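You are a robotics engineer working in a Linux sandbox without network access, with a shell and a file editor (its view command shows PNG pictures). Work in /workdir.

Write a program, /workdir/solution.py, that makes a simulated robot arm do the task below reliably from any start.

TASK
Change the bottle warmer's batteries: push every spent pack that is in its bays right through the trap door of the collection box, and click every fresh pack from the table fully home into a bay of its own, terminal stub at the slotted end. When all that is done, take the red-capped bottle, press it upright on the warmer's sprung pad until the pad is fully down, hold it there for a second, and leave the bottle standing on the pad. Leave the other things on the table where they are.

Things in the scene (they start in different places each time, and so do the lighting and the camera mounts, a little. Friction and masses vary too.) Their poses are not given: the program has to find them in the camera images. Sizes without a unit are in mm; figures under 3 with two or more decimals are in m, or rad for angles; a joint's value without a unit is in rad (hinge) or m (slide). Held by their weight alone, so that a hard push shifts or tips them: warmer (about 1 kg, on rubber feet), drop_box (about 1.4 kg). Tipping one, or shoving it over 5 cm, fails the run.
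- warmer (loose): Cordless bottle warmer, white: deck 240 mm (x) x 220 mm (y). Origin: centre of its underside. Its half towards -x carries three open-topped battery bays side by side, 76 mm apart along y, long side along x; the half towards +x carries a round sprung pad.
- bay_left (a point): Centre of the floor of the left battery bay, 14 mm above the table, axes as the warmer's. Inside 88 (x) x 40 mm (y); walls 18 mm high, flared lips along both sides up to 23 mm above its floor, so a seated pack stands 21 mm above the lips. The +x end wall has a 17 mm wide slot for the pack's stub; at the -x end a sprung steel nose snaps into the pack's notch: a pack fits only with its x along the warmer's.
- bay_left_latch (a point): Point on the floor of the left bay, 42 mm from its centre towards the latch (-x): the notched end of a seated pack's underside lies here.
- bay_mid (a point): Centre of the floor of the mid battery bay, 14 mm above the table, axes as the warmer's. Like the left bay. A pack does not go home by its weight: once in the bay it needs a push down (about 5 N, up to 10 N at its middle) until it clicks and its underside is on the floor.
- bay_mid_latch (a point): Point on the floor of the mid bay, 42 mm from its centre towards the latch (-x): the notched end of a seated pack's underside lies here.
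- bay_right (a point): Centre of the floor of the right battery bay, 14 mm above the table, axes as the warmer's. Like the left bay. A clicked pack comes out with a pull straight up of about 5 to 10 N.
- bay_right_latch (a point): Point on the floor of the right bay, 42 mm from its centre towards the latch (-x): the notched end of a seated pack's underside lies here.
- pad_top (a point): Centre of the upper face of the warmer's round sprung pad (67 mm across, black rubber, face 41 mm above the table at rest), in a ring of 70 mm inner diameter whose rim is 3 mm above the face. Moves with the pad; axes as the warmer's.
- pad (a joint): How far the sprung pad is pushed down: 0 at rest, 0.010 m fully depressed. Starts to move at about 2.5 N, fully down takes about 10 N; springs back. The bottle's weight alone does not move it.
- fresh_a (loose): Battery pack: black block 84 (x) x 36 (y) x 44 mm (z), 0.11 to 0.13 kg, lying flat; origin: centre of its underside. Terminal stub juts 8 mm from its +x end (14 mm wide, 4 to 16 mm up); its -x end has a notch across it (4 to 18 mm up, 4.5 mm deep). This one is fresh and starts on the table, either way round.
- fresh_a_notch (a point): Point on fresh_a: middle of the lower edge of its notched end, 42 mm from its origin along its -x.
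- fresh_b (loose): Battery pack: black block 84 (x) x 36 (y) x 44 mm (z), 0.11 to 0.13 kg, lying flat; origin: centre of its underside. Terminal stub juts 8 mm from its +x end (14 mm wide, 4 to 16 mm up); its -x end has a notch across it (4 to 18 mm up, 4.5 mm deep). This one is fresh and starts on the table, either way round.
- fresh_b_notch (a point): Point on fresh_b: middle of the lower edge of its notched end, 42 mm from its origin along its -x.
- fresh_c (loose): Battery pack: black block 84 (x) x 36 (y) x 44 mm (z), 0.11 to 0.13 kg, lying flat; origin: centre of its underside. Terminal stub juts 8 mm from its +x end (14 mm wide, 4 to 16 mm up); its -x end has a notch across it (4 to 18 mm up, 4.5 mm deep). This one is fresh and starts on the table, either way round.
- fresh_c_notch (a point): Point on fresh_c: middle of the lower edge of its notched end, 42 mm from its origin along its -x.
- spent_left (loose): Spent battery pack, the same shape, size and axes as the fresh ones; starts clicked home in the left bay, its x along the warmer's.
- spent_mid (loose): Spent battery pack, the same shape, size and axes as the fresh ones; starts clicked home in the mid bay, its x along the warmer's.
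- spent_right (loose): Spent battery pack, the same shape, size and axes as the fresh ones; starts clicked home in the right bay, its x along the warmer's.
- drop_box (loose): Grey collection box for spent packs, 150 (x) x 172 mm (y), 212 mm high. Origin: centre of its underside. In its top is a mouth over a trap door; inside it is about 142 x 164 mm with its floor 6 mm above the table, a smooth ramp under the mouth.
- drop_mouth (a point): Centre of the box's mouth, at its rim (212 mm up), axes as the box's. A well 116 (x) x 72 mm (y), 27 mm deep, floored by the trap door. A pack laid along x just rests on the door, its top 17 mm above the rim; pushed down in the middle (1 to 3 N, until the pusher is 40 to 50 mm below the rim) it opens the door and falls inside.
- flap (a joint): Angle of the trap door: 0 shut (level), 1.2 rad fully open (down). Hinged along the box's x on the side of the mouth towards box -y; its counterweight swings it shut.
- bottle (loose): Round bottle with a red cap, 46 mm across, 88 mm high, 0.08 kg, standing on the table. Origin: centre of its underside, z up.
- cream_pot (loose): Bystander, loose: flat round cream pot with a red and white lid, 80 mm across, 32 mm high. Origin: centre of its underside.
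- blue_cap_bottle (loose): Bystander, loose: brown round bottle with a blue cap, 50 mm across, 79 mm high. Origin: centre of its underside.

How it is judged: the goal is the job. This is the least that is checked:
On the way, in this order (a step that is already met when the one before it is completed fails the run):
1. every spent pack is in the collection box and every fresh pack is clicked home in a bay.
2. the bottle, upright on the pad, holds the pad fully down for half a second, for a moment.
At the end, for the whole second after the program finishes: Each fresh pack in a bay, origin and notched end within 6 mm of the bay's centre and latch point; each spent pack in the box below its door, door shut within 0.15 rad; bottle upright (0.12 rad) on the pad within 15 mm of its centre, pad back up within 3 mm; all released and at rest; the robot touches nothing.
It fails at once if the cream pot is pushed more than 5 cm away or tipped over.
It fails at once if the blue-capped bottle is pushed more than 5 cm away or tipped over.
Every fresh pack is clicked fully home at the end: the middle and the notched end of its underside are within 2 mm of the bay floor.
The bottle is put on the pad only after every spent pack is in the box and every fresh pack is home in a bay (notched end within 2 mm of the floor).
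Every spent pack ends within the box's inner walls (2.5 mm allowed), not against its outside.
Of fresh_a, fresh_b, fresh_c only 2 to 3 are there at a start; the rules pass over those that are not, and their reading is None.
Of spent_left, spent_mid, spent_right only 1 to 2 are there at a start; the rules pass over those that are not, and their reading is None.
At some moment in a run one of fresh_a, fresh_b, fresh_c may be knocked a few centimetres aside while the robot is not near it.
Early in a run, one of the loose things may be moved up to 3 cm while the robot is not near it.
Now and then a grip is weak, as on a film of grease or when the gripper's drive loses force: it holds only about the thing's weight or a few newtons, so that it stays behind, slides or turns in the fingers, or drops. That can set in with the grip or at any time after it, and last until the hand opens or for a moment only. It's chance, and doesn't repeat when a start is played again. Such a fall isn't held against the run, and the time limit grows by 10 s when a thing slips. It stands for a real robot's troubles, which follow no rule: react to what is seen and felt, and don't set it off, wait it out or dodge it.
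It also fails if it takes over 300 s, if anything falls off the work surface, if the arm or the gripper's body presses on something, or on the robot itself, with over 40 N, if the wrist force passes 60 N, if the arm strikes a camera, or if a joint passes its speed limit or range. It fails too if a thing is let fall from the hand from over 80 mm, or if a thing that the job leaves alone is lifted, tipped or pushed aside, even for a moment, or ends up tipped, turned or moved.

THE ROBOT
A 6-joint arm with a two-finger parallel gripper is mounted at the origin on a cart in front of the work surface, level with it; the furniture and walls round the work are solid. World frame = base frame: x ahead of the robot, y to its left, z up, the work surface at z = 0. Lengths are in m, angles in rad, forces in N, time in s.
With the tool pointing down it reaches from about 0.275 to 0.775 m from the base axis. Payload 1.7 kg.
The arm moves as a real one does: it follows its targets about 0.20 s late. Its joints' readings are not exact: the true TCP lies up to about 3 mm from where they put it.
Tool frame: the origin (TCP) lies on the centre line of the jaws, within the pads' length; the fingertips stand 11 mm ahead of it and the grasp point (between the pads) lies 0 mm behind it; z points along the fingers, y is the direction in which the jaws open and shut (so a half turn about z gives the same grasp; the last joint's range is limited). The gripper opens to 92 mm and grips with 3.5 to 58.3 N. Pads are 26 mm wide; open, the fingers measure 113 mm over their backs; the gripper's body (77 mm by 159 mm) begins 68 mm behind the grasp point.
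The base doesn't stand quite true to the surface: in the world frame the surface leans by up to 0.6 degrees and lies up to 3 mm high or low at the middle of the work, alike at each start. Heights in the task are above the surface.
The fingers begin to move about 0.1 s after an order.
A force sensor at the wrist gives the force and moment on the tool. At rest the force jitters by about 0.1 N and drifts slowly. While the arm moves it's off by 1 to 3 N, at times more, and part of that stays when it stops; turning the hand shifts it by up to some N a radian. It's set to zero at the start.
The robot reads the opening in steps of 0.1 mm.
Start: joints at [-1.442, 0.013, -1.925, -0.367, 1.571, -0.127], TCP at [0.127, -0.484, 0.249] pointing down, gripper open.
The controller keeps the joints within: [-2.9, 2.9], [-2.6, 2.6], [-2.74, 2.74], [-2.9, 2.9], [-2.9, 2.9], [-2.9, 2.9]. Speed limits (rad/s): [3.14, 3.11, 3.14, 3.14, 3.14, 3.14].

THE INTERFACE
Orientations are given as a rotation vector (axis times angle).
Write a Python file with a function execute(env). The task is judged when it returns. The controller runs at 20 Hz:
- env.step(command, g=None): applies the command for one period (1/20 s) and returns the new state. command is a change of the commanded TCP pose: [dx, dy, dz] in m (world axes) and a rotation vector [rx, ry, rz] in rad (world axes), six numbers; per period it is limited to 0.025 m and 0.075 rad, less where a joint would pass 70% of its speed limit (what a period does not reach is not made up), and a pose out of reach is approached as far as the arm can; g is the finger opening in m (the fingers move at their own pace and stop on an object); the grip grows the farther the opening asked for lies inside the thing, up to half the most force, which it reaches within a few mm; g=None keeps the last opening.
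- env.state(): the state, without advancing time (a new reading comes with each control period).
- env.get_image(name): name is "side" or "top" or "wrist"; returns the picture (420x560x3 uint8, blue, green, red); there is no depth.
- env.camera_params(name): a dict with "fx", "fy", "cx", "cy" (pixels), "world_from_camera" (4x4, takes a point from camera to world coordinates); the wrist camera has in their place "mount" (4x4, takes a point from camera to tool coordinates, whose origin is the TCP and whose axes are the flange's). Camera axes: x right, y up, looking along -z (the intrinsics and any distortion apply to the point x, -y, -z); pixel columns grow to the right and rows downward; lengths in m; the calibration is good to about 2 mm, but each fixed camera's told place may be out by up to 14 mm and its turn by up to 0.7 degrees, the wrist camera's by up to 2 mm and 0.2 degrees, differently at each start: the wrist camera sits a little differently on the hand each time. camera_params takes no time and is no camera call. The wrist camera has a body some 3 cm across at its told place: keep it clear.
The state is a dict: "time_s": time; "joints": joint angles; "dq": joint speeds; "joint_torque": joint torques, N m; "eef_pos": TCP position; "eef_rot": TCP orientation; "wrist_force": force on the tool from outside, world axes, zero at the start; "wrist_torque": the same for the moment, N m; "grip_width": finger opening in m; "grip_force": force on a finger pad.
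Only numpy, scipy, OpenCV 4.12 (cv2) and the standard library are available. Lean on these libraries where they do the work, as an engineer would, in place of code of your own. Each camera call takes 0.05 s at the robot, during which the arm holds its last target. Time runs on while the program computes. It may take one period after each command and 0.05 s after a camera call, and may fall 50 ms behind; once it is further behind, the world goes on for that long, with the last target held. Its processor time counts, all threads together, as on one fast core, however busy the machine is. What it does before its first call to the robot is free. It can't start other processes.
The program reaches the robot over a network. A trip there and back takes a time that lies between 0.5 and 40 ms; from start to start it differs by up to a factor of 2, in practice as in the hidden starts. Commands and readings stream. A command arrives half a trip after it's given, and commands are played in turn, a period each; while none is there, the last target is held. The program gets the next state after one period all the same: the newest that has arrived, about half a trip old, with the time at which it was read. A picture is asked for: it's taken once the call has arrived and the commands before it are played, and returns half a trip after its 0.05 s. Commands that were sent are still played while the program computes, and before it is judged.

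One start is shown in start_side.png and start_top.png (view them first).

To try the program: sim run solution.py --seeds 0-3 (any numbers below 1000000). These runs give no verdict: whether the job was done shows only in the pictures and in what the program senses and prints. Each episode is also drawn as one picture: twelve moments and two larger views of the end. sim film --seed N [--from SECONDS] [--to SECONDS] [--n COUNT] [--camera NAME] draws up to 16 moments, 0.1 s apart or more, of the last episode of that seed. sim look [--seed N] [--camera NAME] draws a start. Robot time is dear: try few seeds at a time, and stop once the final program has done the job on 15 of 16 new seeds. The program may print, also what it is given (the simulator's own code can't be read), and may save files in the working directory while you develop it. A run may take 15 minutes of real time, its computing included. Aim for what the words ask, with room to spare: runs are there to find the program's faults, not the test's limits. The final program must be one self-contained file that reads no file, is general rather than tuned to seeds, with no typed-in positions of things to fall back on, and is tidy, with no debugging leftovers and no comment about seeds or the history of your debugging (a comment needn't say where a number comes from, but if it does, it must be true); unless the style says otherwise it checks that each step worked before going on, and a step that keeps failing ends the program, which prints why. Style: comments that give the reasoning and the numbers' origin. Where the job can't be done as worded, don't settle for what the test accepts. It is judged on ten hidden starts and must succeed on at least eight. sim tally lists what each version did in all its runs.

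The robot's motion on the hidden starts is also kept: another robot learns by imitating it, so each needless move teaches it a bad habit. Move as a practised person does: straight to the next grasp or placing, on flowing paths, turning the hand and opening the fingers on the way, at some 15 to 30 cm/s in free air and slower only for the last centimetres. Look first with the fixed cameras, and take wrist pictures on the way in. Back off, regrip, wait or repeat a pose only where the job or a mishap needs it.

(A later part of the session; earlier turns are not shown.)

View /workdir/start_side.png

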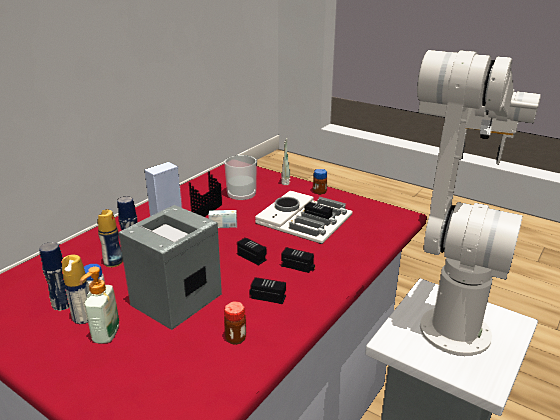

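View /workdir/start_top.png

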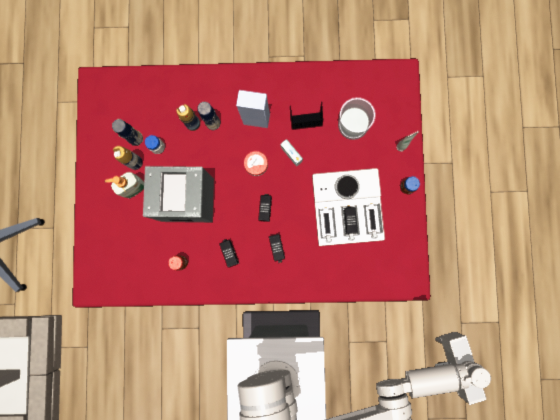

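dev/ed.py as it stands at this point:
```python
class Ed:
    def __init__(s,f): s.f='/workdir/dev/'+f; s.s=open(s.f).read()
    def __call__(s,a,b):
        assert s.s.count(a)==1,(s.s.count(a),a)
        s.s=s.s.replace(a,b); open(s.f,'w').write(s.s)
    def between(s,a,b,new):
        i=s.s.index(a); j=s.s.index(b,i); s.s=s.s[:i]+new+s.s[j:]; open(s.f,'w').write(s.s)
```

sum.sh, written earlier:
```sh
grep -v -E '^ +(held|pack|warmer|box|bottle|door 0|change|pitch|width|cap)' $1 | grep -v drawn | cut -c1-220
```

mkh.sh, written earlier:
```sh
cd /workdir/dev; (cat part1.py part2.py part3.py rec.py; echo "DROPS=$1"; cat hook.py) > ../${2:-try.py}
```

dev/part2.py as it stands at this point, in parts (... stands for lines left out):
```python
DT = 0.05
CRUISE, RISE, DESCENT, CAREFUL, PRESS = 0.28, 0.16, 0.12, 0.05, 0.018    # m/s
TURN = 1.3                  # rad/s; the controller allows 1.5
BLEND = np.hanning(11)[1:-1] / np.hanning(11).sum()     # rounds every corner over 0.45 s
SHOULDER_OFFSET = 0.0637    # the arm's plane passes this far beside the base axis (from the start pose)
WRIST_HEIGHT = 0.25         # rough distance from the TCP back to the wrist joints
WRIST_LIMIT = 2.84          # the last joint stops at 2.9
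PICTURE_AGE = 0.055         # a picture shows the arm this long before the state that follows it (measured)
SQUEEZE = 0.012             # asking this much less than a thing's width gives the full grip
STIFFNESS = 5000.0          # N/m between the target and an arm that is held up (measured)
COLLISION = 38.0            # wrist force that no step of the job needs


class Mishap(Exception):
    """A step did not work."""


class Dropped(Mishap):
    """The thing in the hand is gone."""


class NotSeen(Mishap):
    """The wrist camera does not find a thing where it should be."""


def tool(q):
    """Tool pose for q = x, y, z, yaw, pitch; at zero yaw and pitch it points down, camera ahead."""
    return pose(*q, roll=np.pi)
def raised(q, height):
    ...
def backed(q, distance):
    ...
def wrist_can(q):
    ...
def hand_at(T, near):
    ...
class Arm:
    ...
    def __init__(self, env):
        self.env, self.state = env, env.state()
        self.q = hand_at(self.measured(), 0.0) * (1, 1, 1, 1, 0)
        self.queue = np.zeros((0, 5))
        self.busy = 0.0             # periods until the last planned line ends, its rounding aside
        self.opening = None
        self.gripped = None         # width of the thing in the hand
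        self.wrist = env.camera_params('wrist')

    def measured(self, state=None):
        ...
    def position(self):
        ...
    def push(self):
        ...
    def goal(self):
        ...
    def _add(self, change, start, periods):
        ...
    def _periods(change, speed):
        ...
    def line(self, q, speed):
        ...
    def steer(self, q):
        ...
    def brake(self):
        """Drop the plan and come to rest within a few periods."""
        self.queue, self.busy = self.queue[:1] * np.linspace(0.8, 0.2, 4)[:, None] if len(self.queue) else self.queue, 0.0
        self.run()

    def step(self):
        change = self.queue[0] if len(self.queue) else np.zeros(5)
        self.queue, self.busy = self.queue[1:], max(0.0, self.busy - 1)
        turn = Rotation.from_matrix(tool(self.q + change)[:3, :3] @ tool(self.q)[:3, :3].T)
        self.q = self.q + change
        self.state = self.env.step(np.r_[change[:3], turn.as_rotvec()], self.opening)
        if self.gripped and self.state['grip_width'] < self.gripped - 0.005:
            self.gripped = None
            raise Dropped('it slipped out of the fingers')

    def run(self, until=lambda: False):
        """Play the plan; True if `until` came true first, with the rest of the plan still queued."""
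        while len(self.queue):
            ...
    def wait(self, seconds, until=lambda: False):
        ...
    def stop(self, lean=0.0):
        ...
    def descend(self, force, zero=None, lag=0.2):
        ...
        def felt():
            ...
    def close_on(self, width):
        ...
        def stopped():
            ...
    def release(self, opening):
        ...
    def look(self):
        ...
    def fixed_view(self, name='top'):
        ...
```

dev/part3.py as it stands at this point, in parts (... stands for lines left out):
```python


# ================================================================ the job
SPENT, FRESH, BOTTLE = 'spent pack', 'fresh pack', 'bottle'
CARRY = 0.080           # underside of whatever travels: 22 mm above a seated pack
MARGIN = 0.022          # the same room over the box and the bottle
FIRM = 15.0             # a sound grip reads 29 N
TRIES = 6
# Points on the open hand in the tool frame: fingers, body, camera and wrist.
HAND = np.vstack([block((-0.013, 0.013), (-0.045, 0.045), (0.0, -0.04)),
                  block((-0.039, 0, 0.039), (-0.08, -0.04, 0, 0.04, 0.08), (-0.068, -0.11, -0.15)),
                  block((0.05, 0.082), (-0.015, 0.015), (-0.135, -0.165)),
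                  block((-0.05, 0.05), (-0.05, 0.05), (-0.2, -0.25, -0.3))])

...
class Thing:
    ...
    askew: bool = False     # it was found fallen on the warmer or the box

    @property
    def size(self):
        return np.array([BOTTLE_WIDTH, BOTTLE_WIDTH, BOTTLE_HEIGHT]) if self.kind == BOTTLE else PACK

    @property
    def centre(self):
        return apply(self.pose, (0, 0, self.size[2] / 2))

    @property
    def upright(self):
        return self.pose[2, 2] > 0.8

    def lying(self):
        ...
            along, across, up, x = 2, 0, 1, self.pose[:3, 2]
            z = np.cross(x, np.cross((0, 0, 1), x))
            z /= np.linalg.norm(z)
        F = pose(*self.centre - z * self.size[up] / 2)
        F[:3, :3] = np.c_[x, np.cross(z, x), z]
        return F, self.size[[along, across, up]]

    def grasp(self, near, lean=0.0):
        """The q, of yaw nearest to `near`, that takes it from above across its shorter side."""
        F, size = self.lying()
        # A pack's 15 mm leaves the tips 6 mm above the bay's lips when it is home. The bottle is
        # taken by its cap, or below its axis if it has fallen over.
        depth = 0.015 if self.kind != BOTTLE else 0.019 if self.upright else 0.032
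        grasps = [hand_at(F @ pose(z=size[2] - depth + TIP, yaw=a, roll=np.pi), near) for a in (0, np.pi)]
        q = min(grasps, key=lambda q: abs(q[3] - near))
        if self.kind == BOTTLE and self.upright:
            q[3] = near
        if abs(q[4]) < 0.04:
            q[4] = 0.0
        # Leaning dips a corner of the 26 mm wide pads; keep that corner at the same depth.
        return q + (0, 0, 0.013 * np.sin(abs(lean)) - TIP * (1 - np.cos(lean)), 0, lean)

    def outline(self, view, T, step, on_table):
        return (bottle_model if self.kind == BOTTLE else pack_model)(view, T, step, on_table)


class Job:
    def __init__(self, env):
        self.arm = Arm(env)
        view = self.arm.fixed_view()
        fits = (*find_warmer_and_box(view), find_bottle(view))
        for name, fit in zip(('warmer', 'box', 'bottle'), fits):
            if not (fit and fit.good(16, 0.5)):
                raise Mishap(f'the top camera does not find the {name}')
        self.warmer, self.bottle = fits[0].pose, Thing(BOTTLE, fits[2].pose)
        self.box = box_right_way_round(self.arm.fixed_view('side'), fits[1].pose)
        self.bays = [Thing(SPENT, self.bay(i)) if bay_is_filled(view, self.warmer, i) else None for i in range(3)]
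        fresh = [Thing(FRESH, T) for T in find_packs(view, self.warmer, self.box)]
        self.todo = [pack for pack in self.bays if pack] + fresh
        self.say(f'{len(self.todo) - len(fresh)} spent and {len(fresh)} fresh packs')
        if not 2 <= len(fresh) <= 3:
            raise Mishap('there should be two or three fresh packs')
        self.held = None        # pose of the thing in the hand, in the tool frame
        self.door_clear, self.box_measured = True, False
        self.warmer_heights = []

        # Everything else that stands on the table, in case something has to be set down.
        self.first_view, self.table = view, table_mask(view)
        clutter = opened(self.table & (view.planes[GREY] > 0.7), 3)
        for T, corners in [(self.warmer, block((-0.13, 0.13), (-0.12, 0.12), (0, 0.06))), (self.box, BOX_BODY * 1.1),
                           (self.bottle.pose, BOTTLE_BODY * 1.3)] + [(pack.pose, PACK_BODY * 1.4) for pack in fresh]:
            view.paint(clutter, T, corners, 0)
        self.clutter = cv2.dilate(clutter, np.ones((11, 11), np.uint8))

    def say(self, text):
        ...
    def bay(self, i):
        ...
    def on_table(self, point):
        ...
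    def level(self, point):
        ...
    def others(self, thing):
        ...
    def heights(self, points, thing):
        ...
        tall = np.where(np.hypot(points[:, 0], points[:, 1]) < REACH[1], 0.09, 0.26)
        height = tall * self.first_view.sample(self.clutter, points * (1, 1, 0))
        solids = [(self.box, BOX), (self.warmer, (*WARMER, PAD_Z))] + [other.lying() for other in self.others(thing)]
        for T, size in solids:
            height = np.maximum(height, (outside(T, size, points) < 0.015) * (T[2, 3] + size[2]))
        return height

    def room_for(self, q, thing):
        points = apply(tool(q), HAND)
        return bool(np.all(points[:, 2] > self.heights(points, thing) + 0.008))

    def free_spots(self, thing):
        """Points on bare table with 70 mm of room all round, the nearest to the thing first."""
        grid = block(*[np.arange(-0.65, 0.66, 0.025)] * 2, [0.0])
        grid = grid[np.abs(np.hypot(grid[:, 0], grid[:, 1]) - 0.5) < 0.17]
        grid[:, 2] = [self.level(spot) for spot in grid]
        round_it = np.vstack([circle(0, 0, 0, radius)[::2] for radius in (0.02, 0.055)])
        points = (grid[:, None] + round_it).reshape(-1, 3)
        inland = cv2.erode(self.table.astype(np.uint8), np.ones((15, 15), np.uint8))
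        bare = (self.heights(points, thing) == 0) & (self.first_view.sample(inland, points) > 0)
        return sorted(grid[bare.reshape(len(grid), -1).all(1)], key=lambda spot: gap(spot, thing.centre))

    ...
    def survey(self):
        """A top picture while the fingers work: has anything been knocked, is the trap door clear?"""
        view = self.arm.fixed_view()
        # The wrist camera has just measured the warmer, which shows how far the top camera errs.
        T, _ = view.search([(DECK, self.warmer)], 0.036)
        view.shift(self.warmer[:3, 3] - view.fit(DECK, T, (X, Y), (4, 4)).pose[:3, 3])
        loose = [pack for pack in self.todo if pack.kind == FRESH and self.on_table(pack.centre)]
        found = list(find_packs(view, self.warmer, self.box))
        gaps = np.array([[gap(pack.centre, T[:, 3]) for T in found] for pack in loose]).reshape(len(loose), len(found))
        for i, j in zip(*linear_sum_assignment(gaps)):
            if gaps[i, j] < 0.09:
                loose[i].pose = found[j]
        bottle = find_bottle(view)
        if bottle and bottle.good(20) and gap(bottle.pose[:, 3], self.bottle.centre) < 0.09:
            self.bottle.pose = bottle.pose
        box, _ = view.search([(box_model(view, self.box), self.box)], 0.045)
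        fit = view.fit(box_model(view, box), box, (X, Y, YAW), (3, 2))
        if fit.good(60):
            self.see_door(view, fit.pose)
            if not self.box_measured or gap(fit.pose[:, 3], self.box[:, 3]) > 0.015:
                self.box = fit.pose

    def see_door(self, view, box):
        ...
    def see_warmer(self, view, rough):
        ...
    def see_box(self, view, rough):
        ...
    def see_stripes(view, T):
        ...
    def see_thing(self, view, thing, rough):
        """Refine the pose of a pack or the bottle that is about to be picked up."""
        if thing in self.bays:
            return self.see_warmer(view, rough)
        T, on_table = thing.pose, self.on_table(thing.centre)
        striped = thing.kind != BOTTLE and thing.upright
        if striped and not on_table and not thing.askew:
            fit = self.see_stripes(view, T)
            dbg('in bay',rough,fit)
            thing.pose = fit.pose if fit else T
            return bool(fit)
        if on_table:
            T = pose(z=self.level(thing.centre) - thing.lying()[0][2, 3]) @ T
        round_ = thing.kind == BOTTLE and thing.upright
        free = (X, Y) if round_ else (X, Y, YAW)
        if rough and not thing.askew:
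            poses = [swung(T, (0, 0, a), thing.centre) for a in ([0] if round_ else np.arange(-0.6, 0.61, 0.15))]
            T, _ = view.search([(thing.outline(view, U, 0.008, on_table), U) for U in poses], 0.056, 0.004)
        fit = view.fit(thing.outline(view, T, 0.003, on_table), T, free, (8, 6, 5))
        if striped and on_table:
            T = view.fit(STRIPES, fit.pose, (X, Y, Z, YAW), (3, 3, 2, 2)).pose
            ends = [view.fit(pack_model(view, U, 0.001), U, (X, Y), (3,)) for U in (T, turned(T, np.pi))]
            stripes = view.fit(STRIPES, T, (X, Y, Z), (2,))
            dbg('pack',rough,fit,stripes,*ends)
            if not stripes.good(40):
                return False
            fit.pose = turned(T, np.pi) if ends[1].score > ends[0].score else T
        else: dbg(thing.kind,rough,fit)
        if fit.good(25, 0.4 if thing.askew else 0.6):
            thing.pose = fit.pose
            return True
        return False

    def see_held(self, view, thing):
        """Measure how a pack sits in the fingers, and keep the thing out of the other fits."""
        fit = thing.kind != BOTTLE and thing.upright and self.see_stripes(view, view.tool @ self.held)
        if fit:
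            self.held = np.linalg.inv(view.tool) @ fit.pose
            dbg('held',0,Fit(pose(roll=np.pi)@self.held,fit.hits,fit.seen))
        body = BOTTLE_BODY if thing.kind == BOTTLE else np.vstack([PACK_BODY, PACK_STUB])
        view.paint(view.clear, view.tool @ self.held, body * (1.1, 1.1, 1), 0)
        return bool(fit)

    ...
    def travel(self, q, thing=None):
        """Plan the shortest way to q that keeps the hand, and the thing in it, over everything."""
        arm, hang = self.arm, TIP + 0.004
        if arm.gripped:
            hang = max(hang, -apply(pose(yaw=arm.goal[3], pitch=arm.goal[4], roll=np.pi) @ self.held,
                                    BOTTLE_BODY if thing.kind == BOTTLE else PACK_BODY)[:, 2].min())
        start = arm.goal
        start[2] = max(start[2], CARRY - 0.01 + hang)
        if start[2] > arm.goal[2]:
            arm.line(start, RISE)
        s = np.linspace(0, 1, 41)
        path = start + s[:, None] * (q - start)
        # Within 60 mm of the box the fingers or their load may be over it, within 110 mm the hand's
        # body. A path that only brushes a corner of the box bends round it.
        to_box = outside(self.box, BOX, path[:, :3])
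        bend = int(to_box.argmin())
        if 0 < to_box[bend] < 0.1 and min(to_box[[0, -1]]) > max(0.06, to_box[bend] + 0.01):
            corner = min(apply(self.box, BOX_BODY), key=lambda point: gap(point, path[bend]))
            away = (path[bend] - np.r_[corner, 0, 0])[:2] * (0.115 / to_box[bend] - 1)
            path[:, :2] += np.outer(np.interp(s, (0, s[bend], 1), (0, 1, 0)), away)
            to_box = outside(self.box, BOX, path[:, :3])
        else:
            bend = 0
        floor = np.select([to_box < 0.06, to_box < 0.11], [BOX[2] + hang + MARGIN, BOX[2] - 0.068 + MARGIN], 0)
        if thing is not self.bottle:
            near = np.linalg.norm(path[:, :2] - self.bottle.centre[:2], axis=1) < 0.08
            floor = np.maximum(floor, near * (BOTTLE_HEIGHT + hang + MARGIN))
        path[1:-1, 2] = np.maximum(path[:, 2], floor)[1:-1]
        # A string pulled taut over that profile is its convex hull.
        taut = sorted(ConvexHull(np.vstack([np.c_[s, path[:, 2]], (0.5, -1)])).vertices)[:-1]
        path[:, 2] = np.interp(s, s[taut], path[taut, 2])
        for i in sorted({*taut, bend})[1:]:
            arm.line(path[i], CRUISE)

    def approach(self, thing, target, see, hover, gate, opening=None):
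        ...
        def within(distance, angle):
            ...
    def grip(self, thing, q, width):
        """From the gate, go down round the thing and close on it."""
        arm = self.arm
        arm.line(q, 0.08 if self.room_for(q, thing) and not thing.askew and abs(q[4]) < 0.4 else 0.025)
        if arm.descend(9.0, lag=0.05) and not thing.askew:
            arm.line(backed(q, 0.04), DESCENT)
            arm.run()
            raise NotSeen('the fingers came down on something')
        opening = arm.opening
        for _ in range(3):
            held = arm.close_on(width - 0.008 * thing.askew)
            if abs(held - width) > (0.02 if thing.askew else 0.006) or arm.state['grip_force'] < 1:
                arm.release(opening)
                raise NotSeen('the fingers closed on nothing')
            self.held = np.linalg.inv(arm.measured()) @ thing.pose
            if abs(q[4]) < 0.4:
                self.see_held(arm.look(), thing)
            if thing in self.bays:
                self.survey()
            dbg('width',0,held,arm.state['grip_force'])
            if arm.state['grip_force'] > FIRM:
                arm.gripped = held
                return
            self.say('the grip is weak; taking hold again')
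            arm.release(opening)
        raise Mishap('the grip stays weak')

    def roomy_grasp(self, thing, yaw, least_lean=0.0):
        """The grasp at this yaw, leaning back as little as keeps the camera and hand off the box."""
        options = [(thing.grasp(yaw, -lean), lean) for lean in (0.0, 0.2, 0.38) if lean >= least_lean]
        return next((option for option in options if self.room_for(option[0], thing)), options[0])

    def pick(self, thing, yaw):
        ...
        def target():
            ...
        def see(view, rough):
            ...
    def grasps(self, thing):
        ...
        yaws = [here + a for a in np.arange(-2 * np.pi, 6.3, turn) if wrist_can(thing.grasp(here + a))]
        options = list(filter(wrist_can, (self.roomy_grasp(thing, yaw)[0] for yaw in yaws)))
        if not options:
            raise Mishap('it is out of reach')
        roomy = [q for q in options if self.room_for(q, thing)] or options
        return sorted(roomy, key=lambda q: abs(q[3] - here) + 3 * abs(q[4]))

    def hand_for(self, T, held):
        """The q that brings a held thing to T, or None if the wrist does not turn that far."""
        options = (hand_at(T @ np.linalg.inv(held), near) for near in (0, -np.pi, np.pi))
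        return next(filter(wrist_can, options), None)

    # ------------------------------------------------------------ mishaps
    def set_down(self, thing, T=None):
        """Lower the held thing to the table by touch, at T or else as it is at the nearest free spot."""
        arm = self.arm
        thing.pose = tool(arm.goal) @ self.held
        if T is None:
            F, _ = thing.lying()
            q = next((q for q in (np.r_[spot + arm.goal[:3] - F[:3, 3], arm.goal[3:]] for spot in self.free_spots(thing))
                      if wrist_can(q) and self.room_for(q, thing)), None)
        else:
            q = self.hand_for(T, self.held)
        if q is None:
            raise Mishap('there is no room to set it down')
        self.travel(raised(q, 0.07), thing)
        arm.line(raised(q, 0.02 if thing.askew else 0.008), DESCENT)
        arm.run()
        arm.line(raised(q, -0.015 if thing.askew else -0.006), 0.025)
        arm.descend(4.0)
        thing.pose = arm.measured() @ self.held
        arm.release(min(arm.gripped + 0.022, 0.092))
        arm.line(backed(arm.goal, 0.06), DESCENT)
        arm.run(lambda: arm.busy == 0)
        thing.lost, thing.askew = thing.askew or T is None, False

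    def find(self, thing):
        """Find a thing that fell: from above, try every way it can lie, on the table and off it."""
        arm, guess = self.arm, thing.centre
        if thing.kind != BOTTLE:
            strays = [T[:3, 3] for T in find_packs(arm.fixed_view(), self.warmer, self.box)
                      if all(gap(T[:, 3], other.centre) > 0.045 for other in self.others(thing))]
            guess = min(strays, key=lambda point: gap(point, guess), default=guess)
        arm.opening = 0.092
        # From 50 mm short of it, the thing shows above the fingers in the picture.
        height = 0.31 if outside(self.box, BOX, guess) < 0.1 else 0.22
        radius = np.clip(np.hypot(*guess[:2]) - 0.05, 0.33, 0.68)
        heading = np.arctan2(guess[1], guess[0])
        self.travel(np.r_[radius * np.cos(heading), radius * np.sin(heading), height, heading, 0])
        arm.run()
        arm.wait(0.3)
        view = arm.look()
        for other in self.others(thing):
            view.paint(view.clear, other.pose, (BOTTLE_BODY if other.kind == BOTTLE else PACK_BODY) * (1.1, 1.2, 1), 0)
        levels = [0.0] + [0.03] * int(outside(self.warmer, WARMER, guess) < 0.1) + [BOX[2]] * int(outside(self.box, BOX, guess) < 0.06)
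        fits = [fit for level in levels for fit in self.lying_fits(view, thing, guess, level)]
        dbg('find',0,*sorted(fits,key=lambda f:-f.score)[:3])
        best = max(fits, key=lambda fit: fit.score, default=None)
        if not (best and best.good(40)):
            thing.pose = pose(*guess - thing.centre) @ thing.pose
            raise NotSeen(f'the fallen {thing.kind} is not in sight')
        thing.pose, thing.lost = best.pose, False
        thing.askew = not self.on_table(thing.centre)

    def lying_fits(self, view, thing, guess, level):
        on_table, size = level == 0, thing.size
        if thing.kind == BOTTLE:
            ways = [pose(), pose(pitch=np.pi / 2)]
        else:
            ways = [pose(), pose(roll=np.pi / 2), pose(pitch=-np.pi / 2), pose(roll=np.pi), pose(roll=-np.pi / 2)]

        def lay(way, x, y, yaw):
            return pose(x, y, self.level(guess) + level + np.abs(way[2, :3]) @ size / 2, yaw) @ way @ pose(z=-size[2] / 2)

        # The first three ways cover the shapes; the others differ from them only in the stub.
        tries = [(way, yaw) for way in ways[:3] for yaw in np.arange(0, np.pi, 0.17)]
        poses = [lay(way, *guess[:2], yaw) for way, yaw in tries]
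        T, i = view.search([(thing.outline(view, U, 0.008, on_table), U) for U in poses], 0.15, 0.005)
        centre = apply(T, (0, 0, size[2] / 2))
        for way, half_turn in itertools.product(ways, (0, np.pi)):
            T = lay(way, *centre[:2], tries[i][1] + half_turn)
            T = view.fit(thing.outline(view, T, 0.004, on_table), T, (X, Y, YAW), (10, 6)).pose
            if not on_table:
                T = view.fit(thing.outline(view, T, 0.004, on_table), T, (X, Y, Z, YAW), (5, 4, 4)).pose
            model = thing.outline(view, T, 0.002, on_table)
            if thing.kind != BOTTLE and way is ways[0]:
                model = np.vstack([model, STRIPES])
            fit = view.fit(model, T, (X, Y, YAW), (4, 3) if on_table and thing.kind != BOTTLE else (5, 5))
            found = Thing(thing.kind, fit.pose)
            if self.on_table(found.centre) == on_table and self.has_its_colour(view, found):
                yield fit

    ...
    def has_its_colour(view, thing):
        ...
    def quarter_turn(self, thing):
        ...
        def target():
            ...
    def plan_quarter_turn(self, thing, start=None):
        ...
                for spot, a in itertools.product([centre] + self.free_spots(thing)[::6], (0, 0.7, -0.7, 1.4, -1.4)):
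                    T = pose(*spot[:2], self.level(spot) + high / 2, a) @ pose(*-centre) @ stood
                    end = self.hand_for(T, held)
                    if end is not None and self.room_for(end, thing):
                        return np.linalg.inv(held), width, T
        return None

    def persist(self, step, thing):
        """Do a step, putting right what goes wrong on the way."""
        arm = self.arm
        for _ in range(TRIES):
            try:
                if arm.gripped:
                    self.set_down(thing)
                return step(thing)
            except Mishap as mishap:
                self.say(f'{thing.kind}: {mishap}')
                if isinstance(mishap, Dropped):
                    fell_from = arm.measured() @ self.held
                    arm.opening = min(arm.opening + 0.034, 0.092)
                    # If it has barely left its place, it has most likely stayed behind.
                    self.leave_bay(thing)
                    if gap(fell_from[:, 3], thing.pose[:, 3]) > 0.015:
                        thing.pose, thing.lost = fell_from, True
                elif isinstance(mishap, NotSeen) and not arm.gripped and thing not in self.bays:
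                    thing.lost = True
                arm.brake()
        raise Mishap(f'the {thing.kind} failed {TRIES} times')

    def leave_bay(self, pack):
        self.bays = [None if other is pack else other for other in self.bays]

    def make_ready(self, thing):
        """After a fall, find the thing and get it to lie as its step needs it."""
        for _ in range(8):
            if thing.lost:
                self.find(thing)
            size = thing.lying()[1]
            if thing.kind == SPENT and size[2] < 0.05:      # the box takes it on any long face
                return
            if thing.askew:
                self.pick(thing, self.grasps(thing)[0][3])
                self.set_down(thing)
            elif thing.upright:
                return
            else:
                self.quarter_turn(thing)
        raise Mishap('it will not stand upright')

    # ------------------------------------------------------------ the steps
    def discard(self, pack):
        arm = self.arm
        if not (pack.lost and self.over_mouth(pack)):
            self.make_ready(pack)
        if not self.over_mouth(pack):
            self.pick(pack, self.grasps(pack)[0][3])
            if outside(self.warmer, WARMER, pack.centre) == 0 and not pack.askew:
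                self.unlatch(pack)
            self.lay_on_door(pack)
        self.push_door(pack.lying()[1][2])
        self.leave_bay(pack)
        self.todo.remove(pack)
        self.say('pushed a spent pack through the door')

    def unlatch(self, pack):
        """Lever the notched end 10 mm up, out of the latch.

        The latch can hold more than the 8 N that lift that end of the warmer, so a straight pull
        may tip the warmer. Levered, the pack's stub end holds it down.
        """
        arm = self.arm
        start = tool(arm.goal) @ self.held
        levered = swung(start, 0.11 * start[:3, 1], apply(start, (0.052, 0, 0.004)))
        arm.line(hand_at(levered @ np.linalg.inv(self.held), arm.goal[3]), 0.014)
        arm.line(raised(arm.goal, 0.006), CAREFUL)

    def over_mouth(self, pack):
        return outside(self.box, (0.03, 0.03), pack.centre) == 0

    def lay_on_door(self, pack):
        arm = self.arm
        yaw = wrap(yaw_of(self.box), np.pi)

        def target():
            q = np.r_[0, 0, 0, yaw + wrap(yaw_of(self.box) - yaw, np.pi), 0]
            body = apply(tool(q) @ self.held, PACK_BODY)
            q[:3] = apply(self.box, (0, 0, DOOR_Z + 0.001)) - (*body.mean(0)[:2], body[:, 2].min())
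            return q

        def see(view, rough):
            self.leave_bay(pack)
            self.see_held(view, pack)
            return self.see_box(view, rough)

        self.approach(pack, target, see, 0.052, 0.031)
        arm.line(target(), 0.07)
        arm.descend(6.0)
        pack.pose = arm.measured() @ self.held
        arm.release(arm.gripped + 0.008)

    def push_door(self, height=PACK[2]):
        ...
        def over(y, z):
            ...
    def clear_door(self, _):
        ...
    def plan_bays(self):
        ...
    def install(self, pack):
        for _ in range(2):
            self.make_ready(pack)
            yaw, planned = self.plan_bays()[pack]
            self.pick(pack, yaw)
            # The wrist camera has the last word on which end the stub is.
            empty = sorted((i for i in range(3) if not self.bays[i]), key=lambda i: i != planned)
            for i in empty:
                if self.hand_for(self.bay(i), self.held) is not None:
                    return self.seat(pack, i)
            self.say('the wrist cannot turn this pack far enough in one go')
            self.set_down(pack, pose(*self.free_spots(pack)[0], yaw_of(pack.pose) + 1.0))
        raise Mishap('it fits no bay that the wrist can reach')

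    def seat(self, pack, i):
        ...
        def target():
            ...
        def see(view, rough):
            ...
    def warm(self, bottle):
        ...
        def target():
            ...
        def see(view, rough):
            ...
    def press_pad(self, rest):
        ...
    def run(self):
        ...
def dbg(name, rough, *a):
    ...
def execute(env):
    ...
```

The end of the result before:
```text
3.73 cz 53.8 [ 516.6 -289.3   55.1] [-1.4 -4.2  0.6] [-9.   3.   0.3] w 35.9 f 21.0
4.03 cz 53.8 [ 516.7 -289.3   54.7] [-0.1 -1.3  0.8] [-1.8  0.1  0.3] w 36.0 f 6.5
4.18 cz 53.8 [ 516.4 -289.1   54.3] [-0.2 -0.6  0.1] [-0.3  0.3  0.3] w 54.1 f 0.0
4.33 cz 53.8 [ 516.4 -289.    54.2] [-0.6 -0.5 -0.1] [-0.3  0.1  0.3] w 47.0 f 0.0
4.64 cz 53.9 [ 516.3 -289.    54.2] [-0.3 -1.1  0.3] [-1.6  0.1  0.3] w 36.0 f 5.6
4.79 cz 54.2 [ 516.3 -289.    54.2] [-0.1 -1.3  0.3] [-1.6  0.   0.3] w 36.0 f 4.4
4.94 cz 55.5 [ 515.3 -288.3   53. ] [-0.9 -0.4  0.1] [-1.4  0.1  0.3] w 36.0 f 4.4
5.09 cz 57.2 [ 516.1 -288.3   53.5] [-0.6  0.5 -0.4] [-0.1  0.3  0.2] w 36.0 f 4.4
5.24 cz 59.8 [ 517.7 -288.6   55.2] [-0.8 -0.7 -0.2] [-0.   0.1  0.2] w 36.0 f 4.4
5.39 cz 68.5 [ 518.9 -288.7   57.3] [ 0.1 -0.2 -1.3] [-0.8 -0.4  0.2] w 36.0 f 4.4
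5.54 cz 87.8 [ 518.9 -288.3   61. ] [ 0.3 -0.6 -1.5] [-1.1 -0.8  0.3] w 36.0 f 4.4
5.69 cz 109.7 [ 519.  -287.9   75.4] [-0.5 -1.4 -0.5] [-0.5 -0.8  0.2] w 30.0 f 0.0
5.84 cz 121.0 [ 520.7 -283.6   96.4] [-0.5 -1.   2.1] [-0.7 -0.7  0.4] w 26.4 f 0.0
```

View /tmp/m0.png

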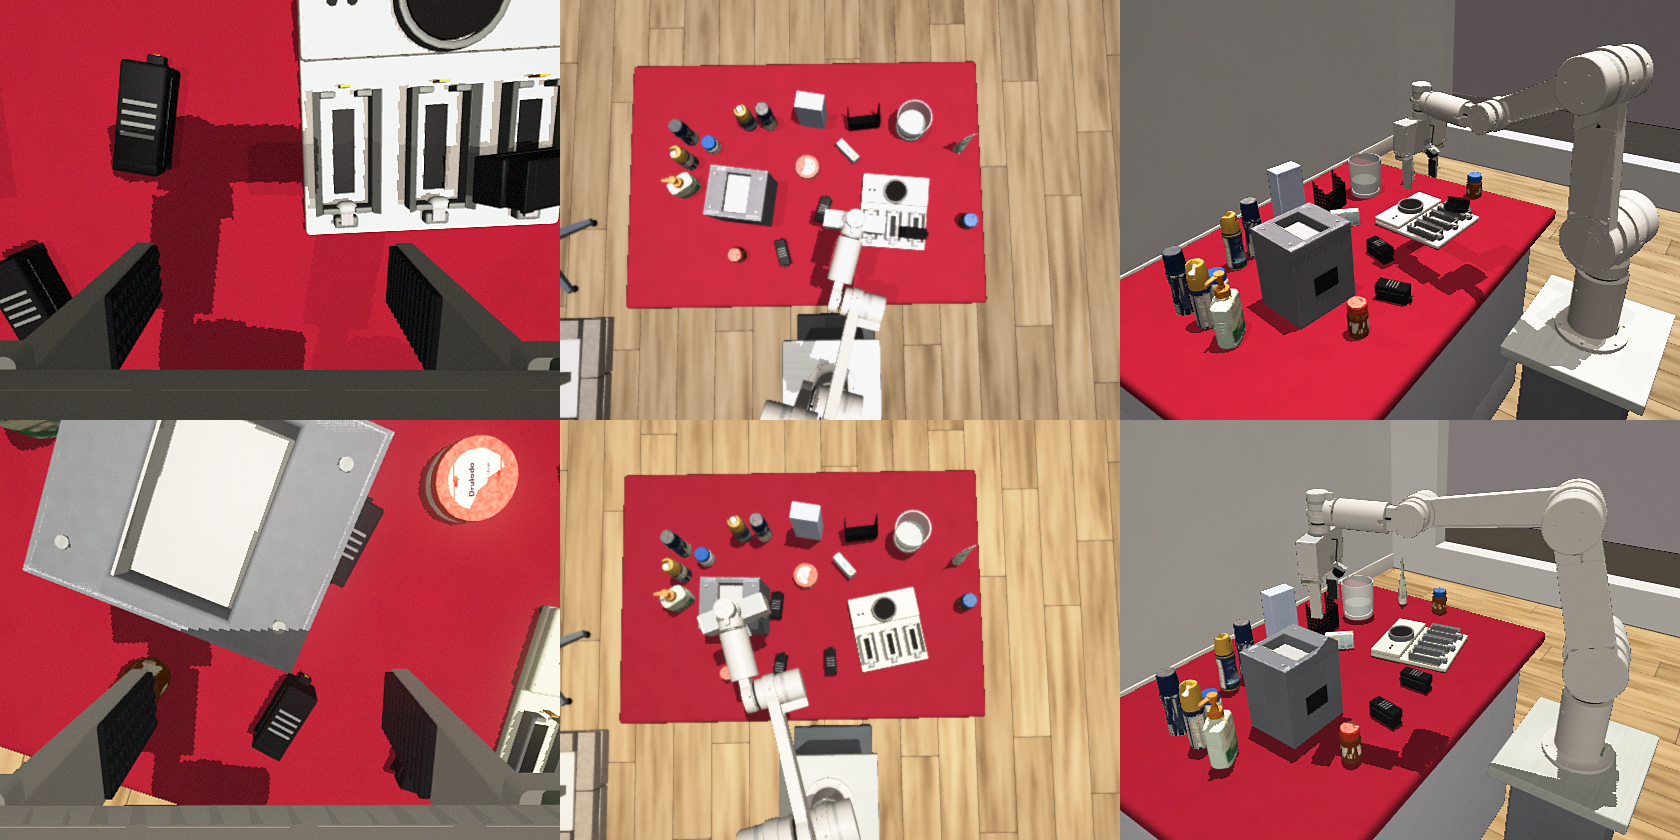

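```bash
cd /workdir/dev; python3 - <<'E'
from ed import Ed
r=Ed('part2.py')
r("class NotSeen(Mishap):",'''class WeakGrip(Mishap):
    """The fingers have lost their force, with a long way still to go."""


class NotSeen(Mishap):''')
r("COLLISION =","FIRM = 15.0                 # a sound grip reads 29 N\nCOLLISION =")
r("""            raise Dropped('it slipped out of the fingers')
""","""            raise Dropped('it slipped out of the fingers')
        if self.gripped and self.trusted and self.state['grip_force'] < FIRM and gap(self.position, self.goal) > 0.12:
            self.trusted = False
            raise WeakGrip('the grip has gone weak')
""")
r("        self.wrist = env","        self.trusted = False        # that grip has been firm so far\n        self.wrist = env")
r("""        self.queue, self.busy = self.queue[:1] * np.linspace(0.8, 0.2, 4)[:, None] if len(self.queue) else self.queue, 0.0
        self.run()
""","""        self.queue, self.busy = self.queue[:1].sum(0) * np.linspace(0.8, 0.2, 4)[:, None], 0.0
        self.run()
""")
r=Ed('part3.py')
r("FIRM = 15.0             # a sound grip reads 29 N\n","LEANS = (0.0, -0.2, -0.38, 0.2, 0.38)     # of the hand, where it has no room to stand upright\n")
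r.between("    def grasp(self, near, lean=0.0):","    def outline(self, view",'''    def grasp(self, near, lean=0.0):
        """The q that takes it from above by a pair of its sides, with the yaw nearest to `near`."""
        F, size = self.lying()
        grasps = [hand_at(F @ pose(z=size[2] + TIP, yaw=k * np.pi / 2, roll=np.pi), near) for k in range(4)]
        q = min(grasps, key=lambda q: abs(q[3] - near))
        if self.kind == BOTTLE and self.upright:
            q[3] = near
        if abs(q[4]) < 0.04:
            q[4] = 0.0
        if self.kind == BOTTLE:     # by its cap, or below its axis if it has fallen over
            depth = 0.019 if self.upright else 0.032
        elif self.askew:            # its height is only roughly known
            depth = 0.025
        elif self.endwise(q):       # clear of the stub, however it lies
            depth = 0.015 if self.upright else 0.009
        else:                       # leaves the tips 6 mm above the bay's lips when it is home
            depth = 0.015
        q[:3] -= F[:3, 2] * depth
        # Leaning dips a corner of the 26 mm wide pads; keep that corner at the same depth.
        return q + (0, 0, 0.013 * np.sin(abs(lean)) - TIP * (1 - np.cos(lean)), 0, lean)

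    def endwise(self, q):
        F, size = self.lying()
        return size[0] > 0.08 and abs(tool(q)[:3, 1] @ F[:3, 0]) > 0.7

    def width(self, q):
        """Its size between the jaws at q."""
        F, size = self.lying()
        return size[np.argmax(np.abs(tool(q)[:3, 1] @ F[:3, :3]))]

''')
r("""    def room_for(self, q, thing):
        points = apply(tool(q), HAND)
        return bool(np.all(points[:, 2] > self.heights(points, thing) + 0.008))
""","""    def crowding(self, q, thing):
        \"\"\"How many points of the hand at q come close to something other than `thing`.\"\"\"
        points = apply(tool(q), HAND)
        return int(np.sum(points[:, 2] < self.heights(points, thing) + 0.008))

    def room_for(self, q, thing):
        return self.crowding(q, thing) == 0
""")
r("clutter = opened(self.table & (view.planes[GREY] > 0.7), 3)","clutter = opened(self.table & ((view.planes[GREY] > 0.7) | (view.planes[WARM] > 0)), 3)")
r.between("    def roomy_grasp","    def hand_for",'''    def roomy_grasp(self, thing, yaw, leans=LEANS):
        """The grasp at this yaw, and its lean: the first that gives the hand most room."""
        options = [(thing.grasp(yaw, lean), lean) for lean in leans]
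        if self.room_for(options[0][0], thing):
            return options[0]
        return min(options, key=lambda option: self.crowding(option[0], thing) + 100 * (not wrist_can(option[0])))

    def grasps(self, thing):
        """The grasps that the wrist can make and that have most room, nearest first."""
        here = self.arm.goal[3]
        if thing.kind == BOTTLE and thing.upright:
            rounds = [here + np.arange(-8, 9) * 0.4]
        else:       # across it or, if there is no room for that, by its ends
            across = here + wrap(yaw_of(thing.lying()[0]) - here, np.pi) + np.arange(-2, 3) * np.pi
            rounds = [across, across + np.pi / 2][:1 if thing.kind == BOTTLE or thing in self.bays else 2]
        options = []
        for yaws in rounds:
            options += [(self.crowding(q, thing), q) for yaw in yaws if wrist_can(thing.grasp(yaw))
                        for q in [self.roomy_grasp(thing, yaw)[0]]]
            least = min((crowding for crowding, _ in options), default=None)
            if least == 0 or options and outside(self.box, BOX, thing.centre) > 0.1:
                break
        if not options:
            raise Mishap('it is out of reach')
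        return sorted((q for crowding, q in options if crowding == least), key=lambda q: abs(q[3] - here) + 3 * abs(q[4]))

    def pick(self, thing, yaw):
        width, lean = thing.width(thing.grasp(yaw)), 0.0

        def target():
            nonlocal lean       # a lean that will do is kept from picture to picture
            q, lean = self.roomy_grasp(thing, yaw, (lean, *LEANS))
            if thing.askew:     # the tips stay above the bays' lips, or the box's lid
                q[2] = max(q[2], TIP + (BOX[2] + 0.005 if thing.centre[2] > DOOR_Z else PAD_Z + 0.002))
            return q

        def see(view, rough):
            return self.see_thing(view, thing, rough)

        self.approach(thing, target, see, 0.08, 0.034 + 0.02 * thing.askew, 0.08 if thing.askew else min(width + 0.022, 0.092))
        self.grip(thing, target(), width)

''')
r("""                arm.gripped = held
                return
            self.say('the grip is weak; taking hold again')
            arm.release(opening)
""","""                arm.gripped, arm.trusted = held, True
                return
            self.say('the grip is weak; taking hold again')
            arm.release(opening)
            arm.wait(0.3, lambda: arm.state['grip_width'] > opening - 0.001)
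""")
r("held = arm.close_on(width - 0.008 * thing.askew)","held = arm.close_on(PACK[1] if thing.askew else width)")
r("""        if rough and not thing.askew:
""","""        if thing.askew:     # its outline is blurred by the parts it lies on: take what the picture gives
            fit = view.fit(thing.outline(view, T, 0.003, False), T, (X, Y, Z, YAW), (12, 8, 6))
            dbg('askew',rough,fit)
            thing.pose = fit.pose if fit.good(25, 0.45) else T
            return True
        if rough:
""")
r("fit.good(25, 0.4 if thing.askew else 0.6)","fit.good(25, 0.5)")
r.between("    def find(self, thing):","    def lying_fits",'''    def stray(self, thing):
        """Where the top camera sees a patch of the thing's colour that nothing else accounts for."""
        view = self.arm.fixed_view()
        view.shift(self.top_error)
        bright, grey, warm = view.planes
        colour = (warm > 0) & (grey < 0.85) if thing.kind == BOTTLE else (bright < 75) & (grey > 0.72)
        unknown = (self.table & (self.clutter == 0)).astype(np.uint8)
        view.paint(unknown, self.box, BOX_BODY * (1.05, 1.05, 1), 0)
        view.paint(unknown, self.box, rectangle(0, 0, BOX[2], *BOX[:2]), 1)
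        if thing.kind != BOTTLE:
            view.paint(unknown, self.warmer, circle(PAD_X, 0, PAD_Z, PAD_RADIUS + 0.008), 0)
        for other in self.others(thing):
            view.paint(unknown, other.pose, other.body * (1.15, 1.4, 1), 0)
        colour = cv2.morphologyEx(colour.astype(np.uint8), cv2.MORPH_CLOSE, np.ones((2, 2))) & unknown
        patches = [(length * width, centre) for centre, _, length, width in blobs(view, opened(colour, 7), 0.04)]
        dbg('stray',0,patches)
        area, centre = max(patches, key=lambda patch: patch[0], default=(0, None))
        if area < 8e-4:     # a quarter of a pack
            return None
        on_lid = view.on_plane(view.project([*centre, 0.04]), BOX[2] + 0.02)[0]
        return on_lid if outside(self.box, BOX, on_lid) == 0 else np.r_[centre, 0.04]

    def find(self, thing):
        """Find a thing that fell: roughly with the top camera, then how it lies with the wrist's."""
        arm = self.arm
        arm.wait(0.3)
        guess = self.stray(thing)
        if guess is None:       # the arm hides it: swing back round the base to where the arm began
            if arm.goal[1] > 0.1:
                self.travel(np.r_[0.42, 0, self.parked[2], 0, 0])
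            self.travel(self.parked)
            arm.run()
            guess = self.stray(thing)
        if guess is None:
            raise Gone(f'the fallen {thing.kind} is nowhere to be seen')
        thing.pose = pose(*guess - thing.centre) @ thing.pose
        arm.opening = 0.092
        # From 45 mm short of it the camera is right over it, and the fingers are out of the way.
        height = max(guess[2] + 0.14, 0.26 * (outside(self.box, BOX, guess) < 0.15))
        radius = np.clip(np.hypot(*guess[:2]) - 0.045, 0.32, 0.70)
        heading = np.arctan2(guess[1], guess[0])
        self.travel(np.r_[radius * np.cos(heading), radius * np.sin(heading), height, heading, 0])
        arm.run()
        arm.wait(0.2)
        view = arm.look()
        for other in self.others(thing):
            view.paint(view.clear, other.pose, other.body * (1.05, 1.1, 1), 0)
        if guess[2] > DOOR_Z:
            levels = [DOOR_Z, BOX[2]]
        else:
            levels = [0.0] + [0.018, 0.036, 0.054] * int(outside(self.warmer, WARMER, guess) < 0.03)
        fits = [fit for level in levels for fit in self.lying_fits(view, thing, guess, level)]
        dbg('find',0,*sorted(fits,key=lambda f:-f.score)[:3])
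        best = max(fits, key=lambda fit: fit.score, default=None)
        if not (best and best.good(35, 0.45)):
            raise NotSeen(f'the wrist camera cannot make out the fallen {thing.kind}')
        thing.pose, thing.lost = best.pose, False
        thing.askew = not self.on_table(thing.centre) or thing.lying()[0][2, 3] > 0.01

''')
r("0.15, 0.005)","0.048, 0.004)")
r("if self.on_table(found.centre) == on_table and self.has","if (self.on_table(found.centre) or not on_table) and self.has")
r("    @property\n    def centre(self):","""    @property
    def body(self):
        return BOTTLE_BODY if self.kind == BOTTLE else np.vstack([PACK_BODY, PACK_STUB])

    @property
    def centre(self):""")
r("""        body = BOTTLE_BODY if thing.kind == BOTTLE else np.vstack([PACK_BODY, PACK_STUB])
        view.paint(view.clear, view.tool @ self.held, body *""","""        view.paint(view.clear, view.tool @ self.held, thing.body *""")
r("""            hang = max(hang, -apply(pose(yaw=arm.goal[3], pitch=arm.goal[4], roll=np.pi) @ self.held,
                                    BOTTLE_BODY if thing.kind == BOTTLE else PACK_BODY)[:, 2].min())
""","""            hang = max(hang, arm.goal[2] - apply(tool(arm.goal) @ self.held, thing.body)[:, 2].min())
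""")
r("        view.shift(self.warmer[:3, 3] - view.fit(DECK, T, (X, Y), (4, 4)).pose[:3, 3])\n","""        fit = view.fit(DECK, T, (X, Y), (4, 4))
        if fit.good(60, 0.4):
            self.top_error = self.warmer[:3, 3] - fit.pose[:3, 3]
        view.shift(self.top_error)
""")
r("        self.warmer_heights = []\n","        self.warmer_heights, self.top_error, self.parked = [], np.zeros(3), self.arm.goal\n")
r("        arm.line(raised(q, 0.02 if thing.askew else 0.008), DESCENT)","        arm.line(raised(q, 0.025 if thing.askew else 0.012), DESCENT)")
r("raised(q, -0.015 if thing.askew else -0.006)","raised(q, -0.022 if thing.askew else -0.006)")
r("self.travel(raised(q, 0.07), thing)","self.travel(raised(q, CARRY - 0.01), thing)")
r("thing.lost, thing.askew = thing.askew or T is None, False","thing.lost, thing.askew = thing.askew, False")
r.between("    def persist(self","    # ------------------------------------------------------------ the steps",'''    def persist(self, step, thing):
        """Do a step, putting right what goes wrong on the way."""
        for _ in range(TRIES):
            try:
                self.let_go(thing)
                return step(thing)
            except Gone:
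                raise
            except Mishap as mishap:
                self.say(f'{thing.kind}: {mishap}')
                if isinstance(mishap, Dropped):
                    self.note_fall(thing)
                elif isinstance(mishap, NotSeen) and not self.arm.gripped and thing not in self.bays:
                    thing.lost = True
                self.arm.brake()
        raise Mishap(f'the {thing.kind} failed {TRIES} times')

    def note_fall(self, thing):
        arm = self.arm
        fell_from = arm.measured() @ self.held
        arm.opening = min(arm.opening + 0.034, 0.092)
        self.leave_bay(thing)
        if gap(fell_from[:, 3], thing.pose[:, 3]) > 0.015:      # or else it has most likely stayed behind
            thing.pose, thing.lost = fell_from, True

    def let_go(self, thing):
        """Free the hand after a mishap: put the thing back if it has hardly moved, or on the table."""
        arm = self.arm
        if not arm.gripped:
            return
        now = tool(arm.goal) @ self.held
        self.leave_bay(thing)
        if gap(now[:, 3], thing.pose[:, 3]) > 0.006:
            return self.set_down(thing)
        arm.line(hand_at(thing.pose @ np.linalg.inv(self.held), arm.goal[3]), 0.03)
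        arm.descend(6.0)
        arm.release(min(arm.gripped + 0.022, 0.092))

    def leave_bay(self, pack):
        self.bays = [None if other is pack else other for other in self.bays]

    def make_ready(self, thing):
        """After a fall, find the thing and get it to lie as its step needs it."""
        for _ in range(8):
            if thing.lost:
                self.find(thing)
            if thing.kind == SPENT and self.in_mouth(thing):
                return
            q = self.grasps(thing)[0]
            if thing.askew or thing.endwise(q):
                self.pick(thing, q[3])
                self.set_down(thing, roomy=True)
            elif thing.upright or thing.kind == SPENT and thing.lying()[1][2] < 0.05:
                return      # the box takes a pack on any of its long faces
            else:
                self.quarter_turn(thing)
        raise Mishap('it will not stand upright')

''')
r("def set_down(self, thing, T=None):","def set_down(self, thing, T=None, roomy=False):")
r("""            q = next((q for q in (np.r_[spot + arm.goal[:3] - F[:3, 3], arm.goal[3:]] for spot in self.free_spots(thing))
                      if wrist_can(q) and self.room_for(q, thing)), None)
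""","""            options = (np.r_[spot + arm.goal[:3] - F[:3, 3], arm.goal[3:]] for spot in self.free_spots(thing))
            q = next((q for q in options if wrist_can(q) and self.room_for(q, thing)), None)
""")
r.s=r.s.replace(", roomy=True)",")").replace(", roomy=False)",")")
r("bare = (self.heights(points, thing) == 0) &","bare = (self.heights(points, thing) == 0) & (outside(self.box, BOX, points) > 0.06) &")
r.between("        if not (pack.lost and self.over_mouth(pack)):","            self.pick(pack, self.grasps",'''        try:
            self.make_ready(pack)
        except Gone:
            if outside(self.box, MOUTH, pack.centre) > 0.04:
                raise
            self.say('a spent pack fell through the door')
            return self.todo.remove(pack)
        if not self.in_mouth(pack):
''')
r("""    def over_mouth(self, pack):
        return outside(self.box, (0.03, 0.03), pack.centre) == 0
""","""    def in_mouth(self, pack):
        return outside(self.box, (0.04, 0.036), pack.centre) == 0 and pack.centre[2] < BOX[2] + 0.012
""")
r("arm.release(arm.gripped + 0.008)","arm.release(arm.gripped + 0.007)")
r=Ed('part2.py')
r("class NotSeen(Mishap):",'''class Gone(Mishap):
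    """A thing that fell is not in the top picture."""


class NotSeen(Mishap):''')
E
sh mkh.sh "[(0,0.25),(3,0.1)]" tryA.py;sh mkh.sh "[(0,0.06),(3,0.1)]" tryB.py; cd ..; (sim run tryA.py --seeds 1 > log3.txt & sim run tryB.py --seeds 5 > log4.txt; wait); sh dev/sum.sh log3.txt;sh dev/sum.sh log4.txt
```

```text
seed 1: ran (71.82 s, 0.78 s of it while the program computed)
  peaks (forces smoothed over 0.04 s; joint_speed as a share of its limit): {'wrist_N': 21.72, 'joint_speed': 0.38}
  printed:
      0.4 s  1 spent and 2 fresh packs
       INJECT (0, 0.25) 7.1583 [0.6 0.1 0.3]
      7.3 s  spent pack: the grip has gone weak
      7.6 s  spent pack: it slipped out of the fingers
          stray 0 [(0.0009389662405430224, array([0.6, 0.1])), (0.0008432680056765784, array([0.7, 0.2]))]
          find 0 [653.  157.6   0.7] [7.5 0.  0. ] 236/244 [653.  157.6   0.7] [-172.4    0.     0. ] 220/246 [653.6 157.9  44.7] [  8.1   0.  180. ] 97/127
          door depth 0 35.69400273494578
     28.3 s  pushed a spent pack through the door
       INJECT (3, 0.1) 32.6917 [0.5 0.  0.1]
     32.8 s  fresh pack: the grip has gone weak
     33.1 s  fresh pack: it slipped out of the fingers
          stray 0 [(0.0007399091197894322, array([ 0.6, -0. ]))]
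          stray 0 [(0.0008027491550212235, array([ 0.5, -0.1])), (0.0007399091197894322, array([ 0.6, -0. ]))]
          find 0 [534.6 -52.5   1.3] [13.  0.  0.] 242/247 [534.6 -52.5   1.3] [-167.1    0.     0. ] 223/251 [535.3 -52.6  45.3] [ 12.9   0.  180. ] 98/130
          press 1 [-5.7  2.2 13.6] 9.895741185863422
          seat 1 [-32.4  -1.3  -0.5  49.4  -1.4  18.7]
     45.9 s  fresh pack: it has not clicked home
          in bay 1 [ 513.3 -211.1   25.6] [ 10.5 -13.2  -0. ] 120/120
          in bay 0 [ 513.4 -211.1   25.7] [ 10.3 -13.2   0. ] 120/120
          press 1 [-3.6  3.3 16. ] -1.1501871278470701
          seat 1 [-40.6  -1.1  -0.5  43.4  -1.   -0.5]
     51.4 s  clicked a fresh pack home
          press 1 [-5.   3.2 16.5] -1.748268454997641
          seat 1 [-40.6  -1.1  -0.9  43.4  -0.9  -0.9]
     58.4 s  clicked a fresh pack home
          pad 0 16.85236667625773 -9.336180278211605
     70.3 s  the bottle stands on the pad
    /workdir/data/r_21223050.pkl
1 run
seed 5: ran (35.09 s, 0.9 s of it while the program computed)
  peaks (forces smoothed over 0.04 s; joint_speed as a share of its limit): {'wrist_N': 13.13, 'joint_speed': 0.41}
  printed:
    /workdir/tryB.py:1256: UserWarning: Gimbal lock detected. Setting third angle to zero since it is not possible to uniquely determine all angles.
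      self.find(thing)
    /workdir/tryB.py:1181: UserWarning: Gimbal lock detected. Setting third angle to zero since it is not possible to uniquely determine all angles.
      self.approach(thing, target, lambda view, rough: self.see_thing(view, thing, False), 0.11, 0.05, min(width + 0.03, 0.092))
    /workdir/tryB.py:1030: UserWarning: Gimbal lock detected. Setting third angle to zero since it is not possible to uniquely determine all angles.
      return self.see_thing(view, thing, rough)
      0.3 s  1 spent and 2 fresh packs
       INJECT (0, 0.06) 5.8 [ 0.5 -0.2  0.1]
      6.0 s  spent pack: the grip has gone weak
      6.2 s  spent pack: it slipped out of the fingers
          stray 0 [(0.0017106289478336922, array([ 0.6, -0. ]))]
          find 0 [565.7 -17.   41.9] [ 69.4 -90.    0. ] 46/79 [550.4 -57.9  41.9] [-110.5  -90.     0. ] 43/79 [576.7 -41.7  17.9] [ 69.4   0.  -90. ] 47/95
          spent pack 0 [564.6 -15.8  41.9] [ 61.8 -90.    0. ] 46/113
          spent pack 0 [556.3 -19.   41.9] [ 78.9 -90.    0. ] 39/115
          spent pack 0 [558.  -17.   41.9] [ 77.7 -90.    0. ] 29/117
          spent pack 0 [555.5 -21.3  41.9] [ 78.1 -90.    0. ] 40/117
     12.3 s  spent pack: the wrist camera does not find what it is heading for
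          stray 0 [(0.0024906175111278905, array([ 0.6, -0. ]))]
          find 0 [565.9 -17.5  41.9] [ 69.9 -90.    0. ] 49/79 [550.8 -58.4  41.9] [-110.1  -90.     0. ] 48/79 [574.7 -46.6  17.9] [ 70.1  -0.  -90. ] 46/100
          spent pack 0 [564.5 -15.6  41.9] [ 62.3 -90.    0. ] 53/113
          spent pack 0 [563.7  -5.1  41.9] [ 77.4 -90.    0. ] 37/115
          spent pack 0 [559.8 -16.7  41.9] [ 75.3 -90.    0. ] 30/117
          spent pack 0 [559.2 -15.7  41.9] [ 77. -90.   0.] 28/117
     19.6 s  spent pack: the wrist camera does not find what it is heading for
          stray 0 [(0.0024435004440239716, array([ 0.6, -0. ]))]
          find 0 [565.7 -17.4  41.9] [ 70.2 -90.    0. ] 50/79 [551.1 -58.4  41.9] [-109.6  -90.     0. ] 46/79 [557.5 -40.6  43.9] [ 70.1   0.  180. ] 46/96
          spent pack 0 [564.3 -15.5  41.9] [ 63. -90.   0.] 49/113
          spent pack 0 [561.  -16.9  41.9] [ 73.7 -90.    0. ] 36/115
          spent pack 0 [559.5 -14.2  41.9] [ 77. -90.   0.] 26/117
          spent pack 0 [560.6 -14.   41.9] [ 75.9 -90.    0. ] 26/117
     26.9 s  spent pack: the wrist camera does not find what it is heading for
          stray 0 [(0.0024258697064234447, array([ 0.6, -0. ]))]
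          find 0 [550.8 -58.4  41.9] [-110.3  -90.     0. ] 48/79 [560.9 -31.8  43.9] [ 70.   0. 180.] 51/87 [537.2 -20.9  17.9] [70.  0. 90.] 50/89
          spent pack 1 [554.9 -45.7  41.9] [-101.2  -90.     0. ] 78/108
          spent pack 0 [552.6 -39.   41.9] [-104.5  -90.     0. ] 43/110
          spent pack 1 [552.8   3.   41.9] [-109.9  -90.     0. ] 22/54
          spent pack 1 [552.8   3.   41.9] [-109.8  -90.     0. ] 22/54
     33.4 s  spent pack: the wrist camera does not find what it is heading for
    Stopped: the spent pack failed 6 times
    /workdir/data/r_21163659.pkl
1 run
```

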